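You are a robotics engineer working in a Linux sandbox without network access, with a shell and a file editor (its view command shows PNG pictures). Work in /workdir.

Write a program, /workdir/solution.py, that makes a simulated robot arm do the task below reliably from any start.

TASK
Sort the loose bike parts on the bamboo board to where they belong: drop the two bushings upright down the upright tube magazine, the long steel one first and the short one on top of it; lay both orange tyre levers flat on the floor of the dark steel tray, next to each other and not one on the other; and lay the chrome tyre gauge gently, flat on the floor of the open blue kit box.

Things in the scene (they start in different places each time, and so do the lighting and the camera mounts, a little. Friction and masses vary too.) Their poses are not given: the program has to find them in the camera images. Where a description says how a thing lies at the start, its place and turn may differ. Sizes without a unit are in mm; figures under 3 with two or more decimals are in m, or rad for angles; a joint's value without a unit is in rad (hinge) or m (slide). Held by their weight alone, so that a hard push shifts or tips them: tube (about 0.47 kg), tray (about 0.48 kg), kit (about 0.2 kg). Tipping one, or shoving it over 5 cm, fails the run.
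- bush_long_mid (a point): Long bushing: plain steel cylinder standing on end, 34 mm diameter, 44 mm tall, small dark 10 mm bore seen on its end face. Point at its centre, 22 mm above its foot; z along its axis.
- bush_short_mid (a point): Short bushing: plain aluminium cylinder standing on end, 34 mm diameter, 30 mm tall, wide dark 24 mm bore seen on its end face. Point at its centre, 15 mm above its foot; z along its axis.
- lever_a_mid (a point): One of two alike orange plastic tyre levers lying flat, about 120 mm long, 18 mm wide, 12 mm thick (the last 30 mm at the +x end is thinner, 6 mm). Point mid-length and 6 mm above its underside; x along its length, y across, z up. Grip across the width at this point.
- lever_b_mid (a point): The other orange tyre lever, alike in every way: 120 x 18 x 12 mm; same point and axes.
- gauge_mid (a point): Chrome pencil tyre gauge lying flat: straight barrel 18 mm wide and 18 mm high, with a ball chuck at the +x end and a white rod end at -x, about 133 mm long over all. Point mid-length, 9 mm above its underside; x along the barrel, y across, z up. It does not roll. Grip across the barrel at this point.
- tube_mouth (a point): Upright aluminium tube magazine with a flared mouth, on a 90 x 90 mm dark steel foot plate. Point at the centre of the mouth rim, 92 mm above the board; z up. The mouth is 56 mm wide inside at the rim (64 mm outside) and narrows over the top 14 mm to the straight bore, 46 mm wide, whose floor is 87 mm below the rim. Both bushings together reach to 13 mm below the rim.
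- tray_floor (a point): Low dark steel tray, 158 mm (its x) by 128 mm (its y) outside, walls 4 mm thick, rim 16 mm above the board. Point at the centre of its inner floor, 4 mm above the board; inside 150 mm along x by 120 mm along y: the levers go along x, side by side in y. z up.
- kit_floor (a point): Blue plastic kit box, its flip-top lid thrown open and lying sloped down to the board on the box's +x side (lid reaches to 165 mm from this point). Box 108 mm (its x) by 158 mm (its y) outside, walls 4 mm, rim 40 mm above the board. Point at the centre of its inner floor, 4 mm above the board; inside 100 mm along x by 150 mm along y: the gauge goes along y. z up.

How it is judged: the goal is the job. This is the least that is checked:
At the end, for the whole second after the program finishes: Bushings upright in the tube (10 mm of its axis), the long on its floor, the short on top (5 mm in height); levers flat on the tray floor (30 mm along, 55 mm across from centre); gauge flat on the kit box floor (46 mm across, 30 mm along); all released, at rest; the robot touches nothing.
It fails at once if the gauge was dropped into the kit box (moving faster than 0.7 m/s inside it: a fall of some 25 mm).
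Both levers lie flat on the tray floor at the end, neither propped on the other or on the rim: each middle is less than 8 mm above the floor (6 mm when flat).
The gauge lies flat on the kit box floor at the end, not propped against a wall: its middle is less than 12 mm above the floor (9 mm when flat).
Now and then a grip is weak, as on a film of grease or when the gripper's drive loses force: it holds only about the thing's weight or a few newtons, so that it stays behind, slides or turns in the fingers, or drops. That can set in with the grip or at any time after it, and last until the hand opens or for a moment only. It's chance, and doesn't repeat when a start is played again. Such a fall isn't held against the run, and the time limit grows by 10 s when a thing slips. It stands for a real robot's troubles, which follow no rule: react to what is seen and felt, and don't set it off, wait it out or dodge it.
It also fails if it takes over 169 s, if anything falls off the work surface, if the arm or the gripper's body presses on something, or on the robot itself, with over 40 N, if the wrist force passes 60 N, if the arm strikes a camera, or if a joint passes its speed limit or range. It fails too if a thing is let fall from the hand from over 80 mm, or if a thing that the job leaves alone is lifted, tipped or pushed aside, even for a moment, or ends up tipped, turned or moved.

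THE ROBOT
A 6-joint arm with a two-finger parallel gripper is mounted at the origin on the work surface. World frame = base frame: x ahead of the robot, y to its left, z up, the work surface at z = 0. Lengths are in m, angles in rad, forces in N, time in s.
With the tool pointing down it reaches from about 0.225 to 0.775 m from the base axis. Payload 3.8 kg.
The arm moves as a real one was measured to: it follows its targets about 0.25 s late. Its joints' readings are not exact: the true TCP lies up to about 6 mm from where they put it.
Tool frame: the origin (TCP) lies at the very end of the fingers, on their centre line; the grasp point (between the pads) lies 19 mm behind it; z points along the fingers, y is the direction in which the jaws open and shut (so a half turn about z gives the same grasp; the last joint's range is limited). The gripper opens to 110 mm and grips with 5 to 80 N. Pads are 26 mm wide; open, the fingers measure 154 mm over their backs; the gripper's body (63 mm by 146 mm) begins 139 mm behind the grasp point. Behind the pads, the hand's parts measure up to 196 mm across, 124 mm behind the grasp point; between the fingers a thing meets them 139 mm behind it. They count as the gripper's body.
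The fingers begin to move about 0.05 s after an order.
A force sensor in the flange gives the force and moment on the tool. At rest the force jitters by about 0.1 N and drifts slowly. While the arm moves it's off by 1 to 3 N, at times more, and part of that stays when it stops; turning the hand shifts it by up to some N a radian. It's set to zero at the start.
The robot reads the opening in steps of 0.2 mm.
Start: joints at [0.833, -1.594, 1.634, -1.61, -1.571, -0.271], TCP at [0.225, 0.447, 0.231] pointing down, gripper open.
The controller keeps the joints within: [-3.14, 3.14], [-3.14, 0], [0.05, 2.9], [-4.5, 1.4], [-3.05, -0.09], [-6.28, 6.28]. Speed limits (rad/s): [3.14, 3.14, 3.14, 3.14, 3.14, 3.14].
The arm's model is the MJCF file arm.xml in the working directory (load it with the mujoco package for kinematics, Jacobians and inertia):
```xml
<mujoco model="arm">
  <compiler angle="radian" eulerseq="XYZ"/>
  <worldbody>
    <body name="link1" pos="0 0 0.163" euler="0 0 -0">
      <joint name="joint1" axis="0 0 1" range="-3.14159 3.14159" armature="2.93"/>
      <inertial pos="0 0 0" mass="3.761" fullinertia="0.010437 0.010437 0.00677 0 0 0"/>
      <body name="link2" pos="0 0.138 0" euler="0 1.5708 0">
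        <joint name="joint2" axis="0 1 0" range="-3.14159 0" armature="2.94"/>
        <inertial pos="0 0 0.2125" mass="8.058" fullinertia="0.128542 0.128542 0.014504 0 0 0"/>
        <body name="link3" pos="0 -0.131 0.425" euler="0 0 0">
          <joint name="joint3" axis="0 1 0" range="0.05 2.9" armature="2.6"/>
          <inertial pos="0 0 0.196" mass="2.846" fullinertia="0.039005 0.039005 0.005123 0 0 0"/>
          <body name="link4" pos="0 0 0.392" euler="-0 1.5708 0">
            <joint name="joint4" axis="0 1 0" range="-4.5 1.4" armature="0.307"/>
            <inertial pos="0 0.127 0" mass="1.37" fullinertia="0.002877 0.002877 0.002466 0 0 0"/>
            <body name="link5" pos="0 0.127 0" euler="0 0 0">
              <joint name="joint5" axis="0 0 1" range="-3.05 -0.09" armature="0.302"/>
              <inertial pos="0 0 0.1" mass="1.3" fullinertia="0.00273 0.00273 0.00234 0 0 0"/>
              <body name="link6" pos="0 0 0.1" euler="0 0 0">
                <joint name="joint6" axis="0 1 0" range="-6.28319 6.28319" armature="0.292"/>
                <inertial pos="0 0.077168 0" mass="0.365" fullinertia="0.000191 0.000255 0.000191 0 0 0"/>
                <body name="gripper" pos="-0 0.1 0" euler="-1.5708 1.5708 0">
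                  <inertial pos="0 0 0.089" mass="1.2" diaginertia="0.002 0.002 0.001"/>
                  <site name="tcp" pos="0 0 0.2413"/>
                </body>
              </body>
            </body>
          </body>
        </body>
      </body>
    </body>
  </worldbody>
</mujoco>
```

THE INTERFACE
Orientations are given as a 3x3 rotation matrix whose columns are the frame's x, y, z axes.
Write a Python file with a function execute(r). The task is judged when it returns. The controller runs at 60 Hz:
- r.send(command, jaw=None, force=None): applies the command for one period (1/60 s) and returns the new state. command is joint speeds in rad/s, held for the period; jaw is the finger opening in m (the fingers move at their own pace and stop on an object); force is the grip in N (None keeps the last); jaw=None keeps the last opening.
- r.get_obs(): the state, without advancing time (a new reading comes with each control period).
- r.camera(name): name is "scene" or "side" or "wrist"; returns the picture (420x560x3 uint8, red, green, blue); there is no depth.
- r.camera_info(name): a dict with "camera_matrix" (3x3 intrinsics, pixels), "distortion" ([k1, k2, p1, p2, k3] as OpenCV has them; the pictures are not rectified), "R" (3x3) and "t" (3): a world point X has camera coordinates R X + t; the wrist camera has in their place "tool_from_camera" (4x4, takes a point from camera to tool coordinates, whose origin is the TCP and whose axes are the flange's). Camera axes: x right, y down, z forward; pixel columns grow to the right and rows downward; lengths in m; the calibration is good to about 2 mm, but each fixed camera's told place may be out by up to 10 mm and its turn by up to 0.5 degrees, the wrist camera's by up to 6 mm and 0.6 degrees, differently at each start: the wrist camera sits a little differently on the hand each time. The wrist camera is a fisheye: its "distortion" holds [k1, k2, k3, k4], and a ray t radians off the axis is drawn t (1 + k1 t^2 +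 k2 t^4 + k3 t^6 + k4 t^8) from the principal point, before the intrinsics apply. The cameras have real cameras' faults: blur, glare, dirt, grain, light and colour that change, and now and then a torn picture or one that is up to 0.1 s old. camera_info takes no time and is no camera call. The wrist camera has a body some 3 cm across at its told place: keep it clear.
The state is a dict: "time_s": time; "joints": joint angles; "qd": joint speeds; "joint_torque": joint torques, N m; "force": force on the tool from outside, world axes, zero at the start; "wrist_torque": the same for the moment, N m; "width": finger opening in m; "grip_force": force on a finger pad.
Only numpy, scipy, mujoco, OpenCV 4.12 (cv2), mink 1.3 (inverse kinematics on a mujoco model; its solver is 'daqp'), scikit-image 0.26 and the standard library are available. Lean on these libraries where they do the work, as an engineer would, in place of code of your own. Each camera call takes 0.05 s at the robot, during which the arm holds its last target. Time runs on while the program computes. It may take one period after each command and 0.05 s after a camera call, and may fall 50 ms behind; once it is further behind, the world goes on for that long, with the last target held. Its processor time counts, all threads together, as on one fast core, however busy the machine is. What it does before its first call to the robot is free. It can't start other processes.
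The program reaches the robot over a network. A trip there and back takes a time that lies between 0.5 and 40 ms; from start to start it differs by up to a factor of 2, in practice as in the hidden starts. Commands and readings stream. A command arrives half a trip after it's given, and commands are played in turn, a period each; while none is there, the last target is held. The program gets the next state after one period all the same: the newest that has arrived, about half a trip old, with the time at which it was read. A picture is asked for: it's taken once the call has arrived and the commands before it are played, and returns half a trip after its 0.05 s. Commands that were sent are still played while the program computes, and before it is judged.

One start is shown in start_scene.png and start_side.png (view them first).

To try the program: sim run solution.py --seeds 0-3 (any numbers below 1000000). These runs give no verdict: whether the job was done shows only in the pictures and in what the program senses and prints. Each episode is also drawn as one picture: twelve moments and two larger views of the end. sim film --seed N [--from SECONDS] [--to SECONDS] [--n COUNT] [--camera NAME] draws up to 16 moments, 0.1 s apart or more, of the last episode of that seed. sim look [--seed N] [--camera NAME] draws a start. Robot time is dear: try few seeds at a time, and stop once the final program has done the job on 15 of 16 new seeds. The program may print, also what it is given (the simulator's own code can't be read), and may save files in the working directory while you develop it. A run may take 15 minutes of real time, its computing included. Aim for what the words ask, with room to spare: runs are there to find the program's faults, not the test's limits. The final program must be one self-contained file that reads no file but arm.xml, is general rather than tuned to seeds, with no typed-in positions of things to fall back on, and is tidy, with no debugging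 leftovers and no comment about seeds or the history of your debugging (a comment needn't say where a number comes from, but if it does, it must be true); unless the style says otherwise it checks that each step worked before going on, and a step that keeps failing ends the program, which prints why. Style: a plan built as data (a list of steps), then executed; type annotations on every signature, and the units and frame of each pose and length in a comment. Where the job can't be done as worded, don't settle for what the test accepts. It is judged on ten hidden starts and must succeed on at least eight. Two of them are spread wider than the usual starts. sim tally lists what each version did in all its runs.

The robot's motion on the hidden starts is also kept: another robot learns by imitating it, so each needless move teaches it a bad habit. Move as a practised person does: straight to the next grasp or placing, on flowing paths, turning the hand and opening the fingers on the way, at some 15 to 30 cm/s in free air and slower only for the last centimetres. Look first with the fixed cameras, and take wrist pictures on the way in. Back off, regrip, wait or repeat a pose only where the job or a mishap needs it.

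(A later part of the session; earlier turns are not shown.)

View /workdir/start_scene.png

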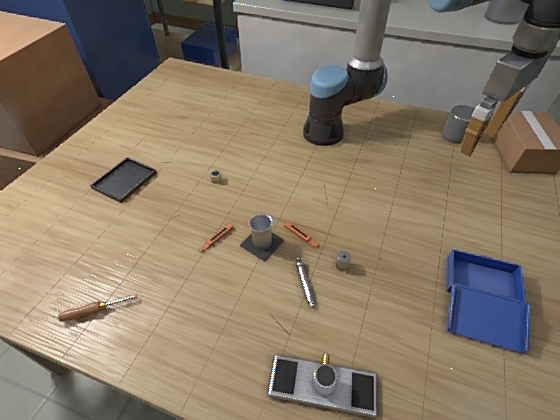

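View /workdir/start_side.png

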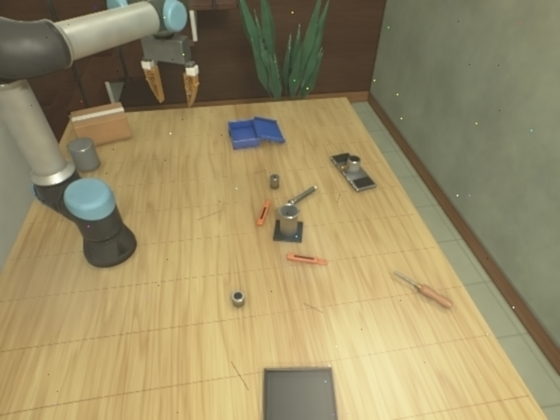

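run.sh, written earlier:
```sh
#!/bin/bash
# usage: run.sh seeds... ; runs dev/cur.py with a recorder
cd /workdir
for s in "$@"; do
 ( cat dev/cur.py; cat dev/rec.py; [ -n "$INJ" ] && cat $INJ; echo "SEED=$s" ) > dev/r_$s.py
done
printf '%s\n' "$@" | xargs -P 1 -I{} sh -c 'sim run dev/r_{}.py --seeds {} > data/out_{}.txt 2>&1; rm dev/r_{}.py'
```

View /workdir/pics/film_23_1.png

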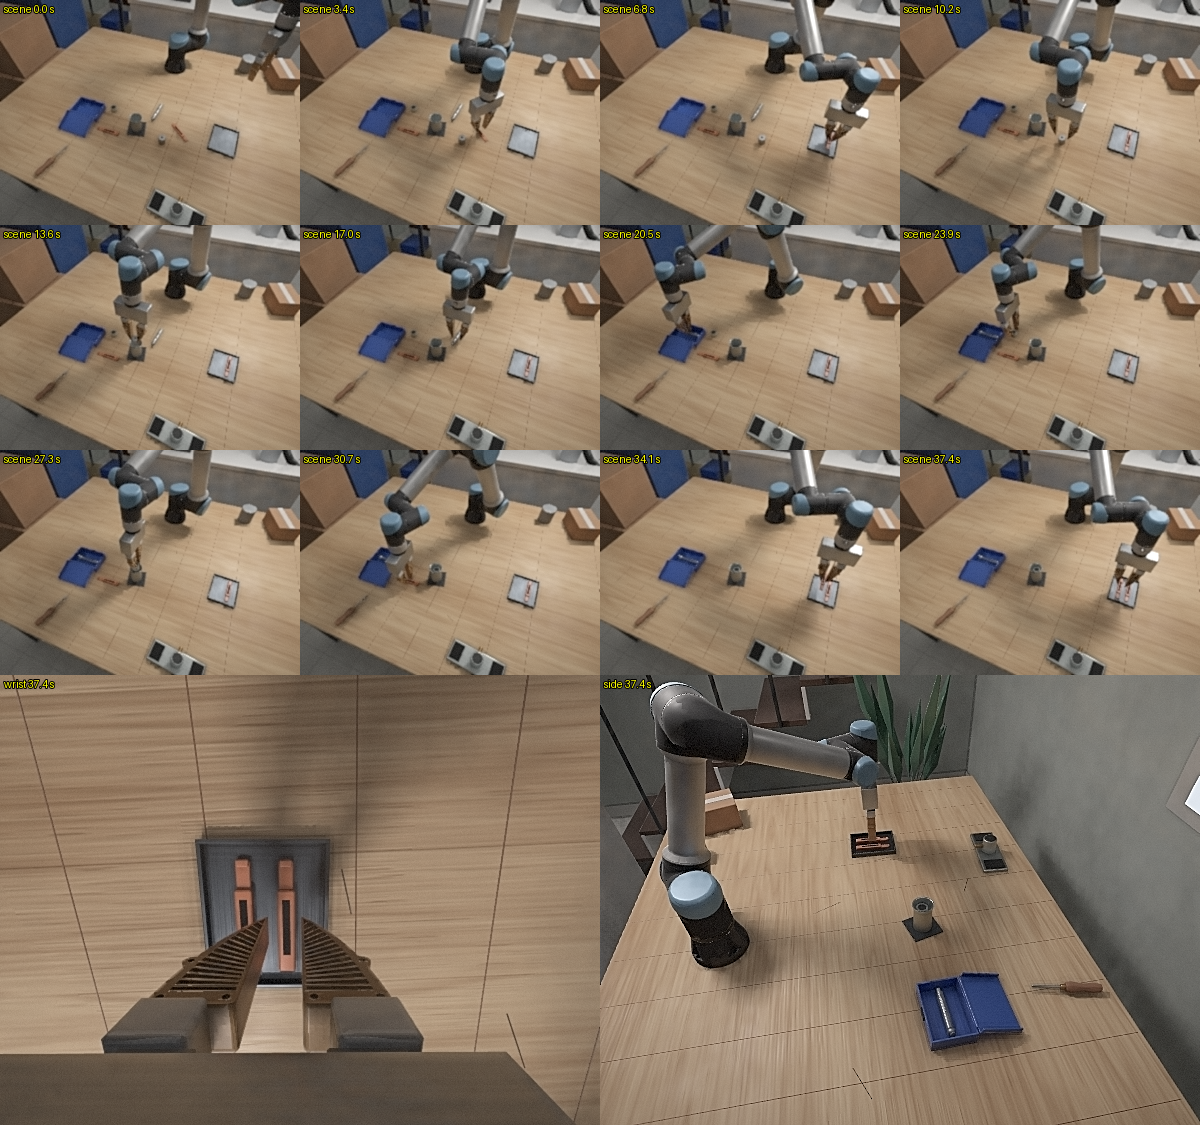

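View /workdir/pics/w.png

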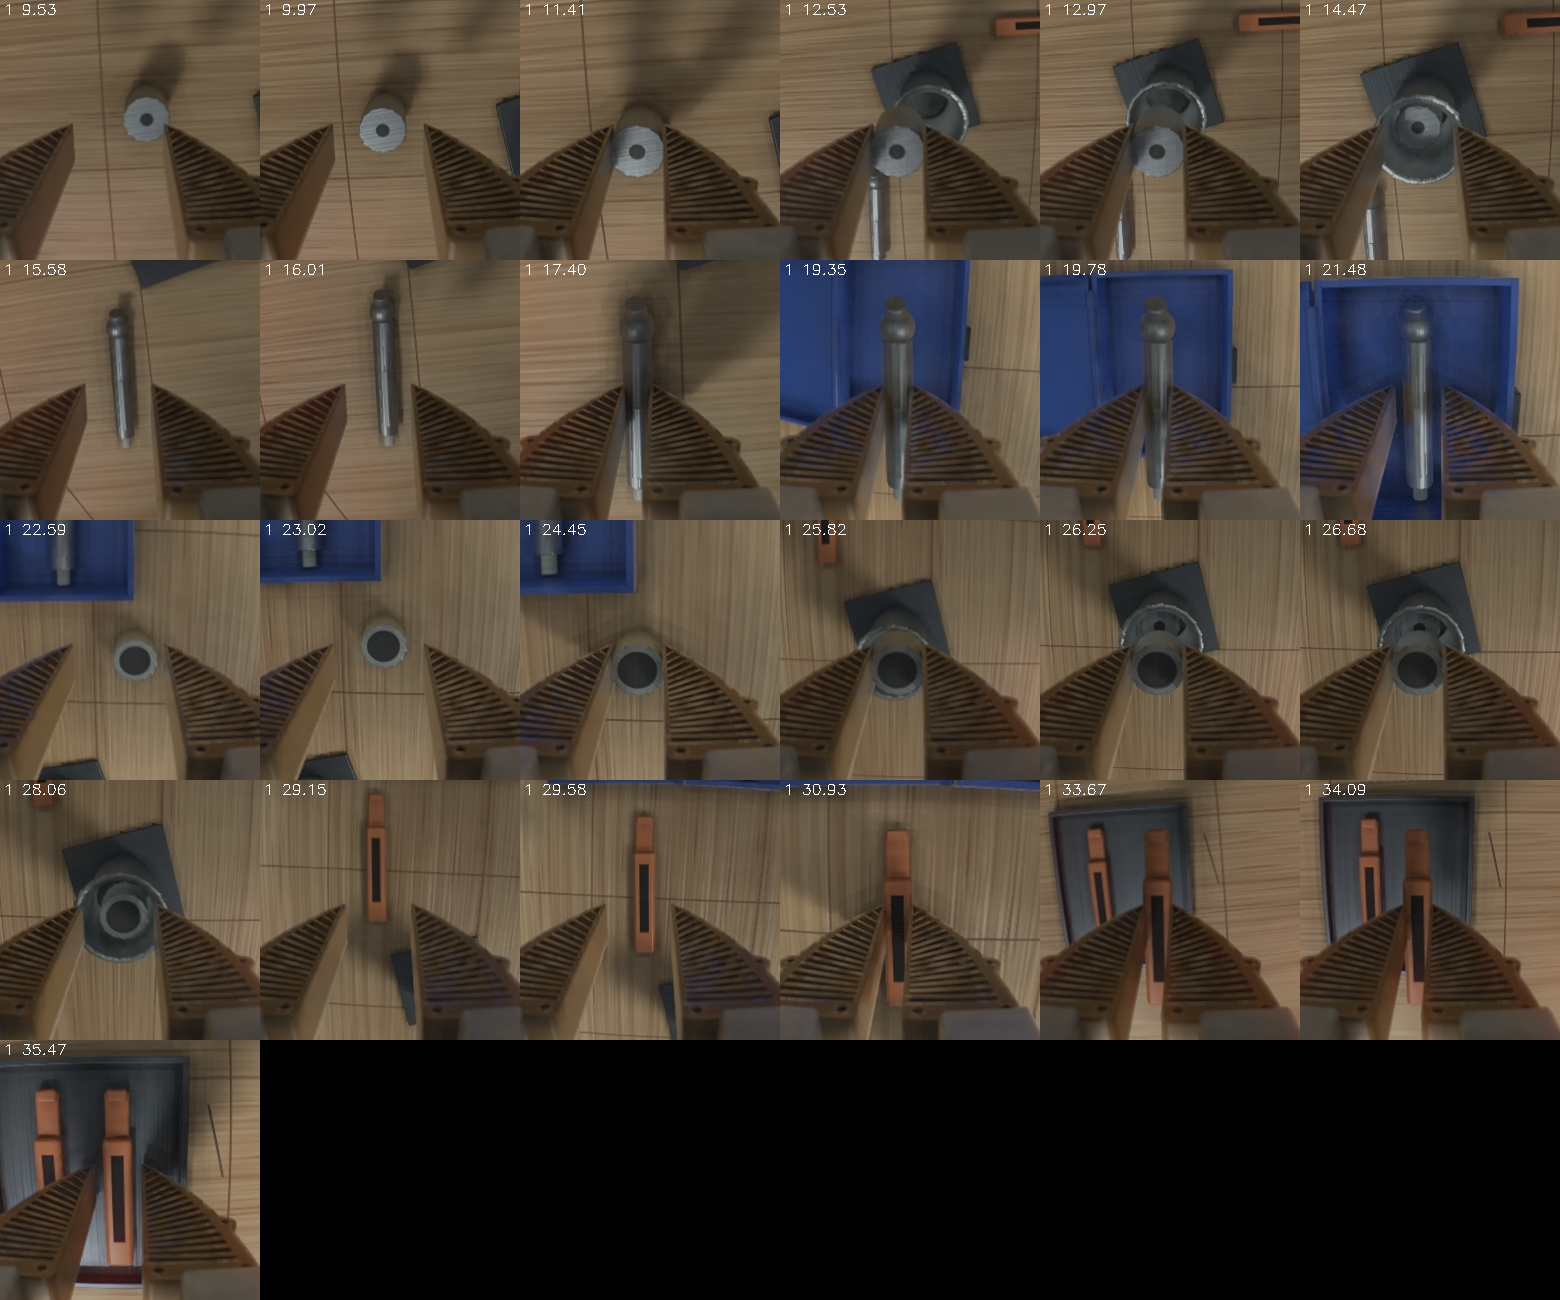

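```bash
cd /workdir; sed -i 's/-P 1/-P 3/' dev/run.sh; time dev/run.sh 6 7 8 12 16 19; for s in 6 7 8 12 16 19; do grep -E "^seed.*(ran|fail|:)|peaks|FAIL|touch|lowered|check|Error" data/out_$s.txt | grep -v drawn | cut -c1-170| tr '\n' ';' | sed 's/  */ /g;s/DBG //g;s/(forces[^)]*)//'; echo; grep sight data/out_$s.txt | awk '{for(i=4;i<8;i++) if($i ~ /^[0-9]/){printf "%s=%s(z%s) ",$(i-1),$i,$(NF-1);break}}'; echo; echo; done
```

```text
seed 6: ran (38.16 s, 0.6 s of it while the program computed); peaks : {'wrist_N': 18.74, 'joint_speed': 0.4}; lowered 7.42 False 0.5; check long bushing 0.54 [-9. -3. 0.5 0. ]; lowered 14.57 True 2.7; check tyre gauge 0.3 [9. 9. 0. 0.]; lowered 21.53 False 0.6; check tyre lever 0.89 [0. 0. 0.7 0. ]; lowered 27.73 False 0.6; check tyre lever 0.9 [0. 0. 0.7 0. ]; lowered 35.88 False 0.6; check short bushing 0.67 [ 0. -3. 0.5 0. ];
bushing=0.9(z-9.9) bushing=0.92(z-10.4) tube=0.68(z2.2) tube=0.6(z1.0) gauge=0.54(z2.5) gauge=0.62(z-6.4) box=0.45(z-1.3) box=0.52(z-1.2) box=0.56(z-1.5) lever=0.73(z0.9) lever=0.81(z0.7) tray=0.68(z0.9) tray=0.81(z0.7) lever=0.73(z0.1) lever=0.84(z0.4) tray=0.79(z1.0) tray=0.75(z1.5) bushing=0.87(z-3.2) bushing=0.93(z-3.3) tube=0.54(z-2.1) tube=0.56(z-0.1) 

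seed 7: ran (41.66 s, 0.5 s of it while the program computed); peaks : {'wrist_N': 6.85, 'joint_speed': 0.53}; lowered 9.53 True 0.9; check tyre gauge 0.33 [-9. 9. -0.6 0. ]; lowered 18.35 False 0.5; check long bushing 0.53 [ 3. -6. -1.1 0. ]; lowered 25.13 False 0.6; check tyre lever 0.86 [ 0. 0. -1.1 0. ]; lowered 32.2 False 0.6; check tyre lever 0.92 [0. 0. 0. 0.]; lowered 39.46 False 0.6; check short bushing 0.72 [-3. 0. 0. 0.];
gauge=0.52(z9.3) gauge=0.72(z2.3) gauge=0.71(z2.9) box=0.56(z-0.9) box=0.64(z-1.1) bushing=0.9(z-3.9) bushing=0.91(z-5.1) tube=0.81(z-1.2) tube=0.68(z-2.3) lever=0.75(z-4.4) lever=0.78(z-2.0) tray=0.66(z0.2) tray=0.73(z0.1) lever=0.88(z-1.4) lever=0.88(z0.0) tray=0.85(z1.1) tray=0.76(z1.3) bushing=0.95(z-5.8) bushing=0.96(z-4.6) tube=0.66(z-1.2) tube=0.65(z0.2) 

seed 8: ran (39.65 s, 0.57 s of it while the program computed); peaks : {'wrist_N': 2.67, 'joint_speed': 0.52}; lowered 8.18 False 0.6; check tyre gauge 0.36 [ 9. -9. 0.1 0. ]; lowered 14.9 False 0.7; check tyre lever 0.91 [0. 0. 0.1 0. ]; lowered 23.16 False 0.6; check long bushing 0.56 [-9. 6. 0.2 0. ]; lowered 29.38 False 0.6; check short bushing 0.64 [0. 3. 0.2 0. ]; lowered 37.33 False 0.7; check tyre lever 0.91 [0. 0. 0.2 0. ];
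gauge=0.7(z-0.2) gauge=0.77(z0.5) box=0.65(z-0.7) box=0.61(z0.2) lever=0.83(z-10.3) lever=0.85(z-2.8) tray=0.81(z0.3) tray=0.82(z0.6) bushing=0.94(z-8.9) bushing=0.93(z-3.1) tube=0.67(z-0.4) tube=0.64(z0.9) bushing=0.92(z-5.0) bushing=0.93(z-4.7) tube=0.71(z0.2) tube=0.63(z1.0) lever=0.77(z-2.4) lever=0.79(z-7.6) tray=0.73(z0.3) tray=0.77(z-1.1) 

seed 12: ran (41.83 s, 0.42 s of it while the program computed); peaks : {'wrist_N': 6.4, 'joint_speed': 0.56}; lowered 9.62 True 0.9; check tyre gauge 0.28 [-9. -9. -0.6 0. ]; lowered 16.97 False 0.6; check tyre lever 0.92 [0. 0. 0.2 0. ]; lowered 23.07 False 0.6; check tyre lever 0.93 [0. 0. 0. 0.]; lowered 31.63 False 0.5; check long bushing 0.58 [-3. -6. -0.1 0. ]; lowered 39.62 False 0.6; check short bushing 0.61 [-3. 3. -0.3 0. ];
gauge=0.76(z-3.0) gauge=0.77(z-1.2) box=0.49(z-1.2) box=0.64(z-1.1) lever=0.89(z-0.2) lever=0.91(z0.3) tray=0.83(z1.1) tray=0.76(z1.2) lever=0.81(z-2.9) lever=0.81(z-1.4) tray=0.75(z-0.2) tray=0.78(z0.6) bushing=0.95(z-6.2) bushing=0.94(z-3.9) tube=0.48(z-2.3) tube=0.58(z-0.1) tube=0.62(z-0.4) bushing=0.94(z-4.1) bushing=0.95(z-3.6) tube=0.45(z-1.9) tube=0.62(z-0.7) tube=0.62(z-0.6) 

seed 16: ran (40.63 s, 0.47 s of it while the program computed); peaks : {'wrist_N': 5.45, 'joint_speed': 0.39}; lowered 8.77 True 0.7; check tyre gauge 0.27 [-9. -9. -0.2 0. ]; lowered 15.73 False 0.7; check tyre lever 0.9 [ 0. 0. -0.3 0. ]; lowered 22.02 False 0.6; check tyre lever 0.93 [0. 0. 0. 0.]; lowered 31.07 False 0.5; check long bushing 0.55 [-3. 6. -0. 0.]; lowered 38.39 False 0.6; check short bushing 0.62 [ 3. -3. -0.3 0. ];
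gauge=0.64(z3.0) gauge=0.67(z0.2) box=0.53(z-0.4) box=0.58(z-0.5) lever=0.88(z0.1) lever=0.89(z-0.1) tray=0.78(z0.2) tray=0.76(z-0.6) lever=0.86(z-0.2) lever=0.84(z0.4) tray=0.75(z0.7) tray=0.79(z1.1) bushing=0.93(z-10.1) bushing=0.91(z-10.3) tube=0.69(z-3.6) tube=0.71(z-1.5) bushing=0.94(z-5.6) bushing=0.93(z-4.6) tube=0.52(z-2.5) tube=0.6(z-1.2) 

seed 19: ran (38.9 s, 0.45 s of it while the program computed); peaks : {'wrist_N': 3.88, 'joint_speed': 0.55}; lowered 7.96 False 0.8; check tyre lever 0.94 [0. 0. 0. 0.]; lowered 15.63 False 0.5; check long bushing 0.53 [-3. -6. 0.1 0. ]; lowered 23.24 False 0.7; check tyre lever 0.93 [0. 0. 0.1 0. ]; lowered 29.74 False 0.6; check short bushing 0.53 [-3. 3. 0.4 0. ]; lowered 36.58 False 0.7; check tyre gauge 0.28 [9. 9. 0.3 0. ];
lever=0.8(z-4.3) lever=0.86(z-2.9) tray=0.78(z1.1) tray=0.84(z0.7) bushing=0.9(z-4.0) bushing=0.88(z-2.3) tube=0.78(z0.1) tube=0.66(z0.1) lever=0.8(z-4.1) lever=0.83(z-1.8) tray=0.8(z0.6) tray=0.77(z1.0) bushing=0.95(z-5.2) bushing=0.93(z-3.6) tube=0.73(z1.0) tube=0.62(z0.4) gauge=0.62(z-0.9) gauge=0.62(z1.8) box=0.45(z-1.7) box=0.61(z-1.5) 


real	1m9.399s
user	0m0.160s
sys	0m0.058s
```

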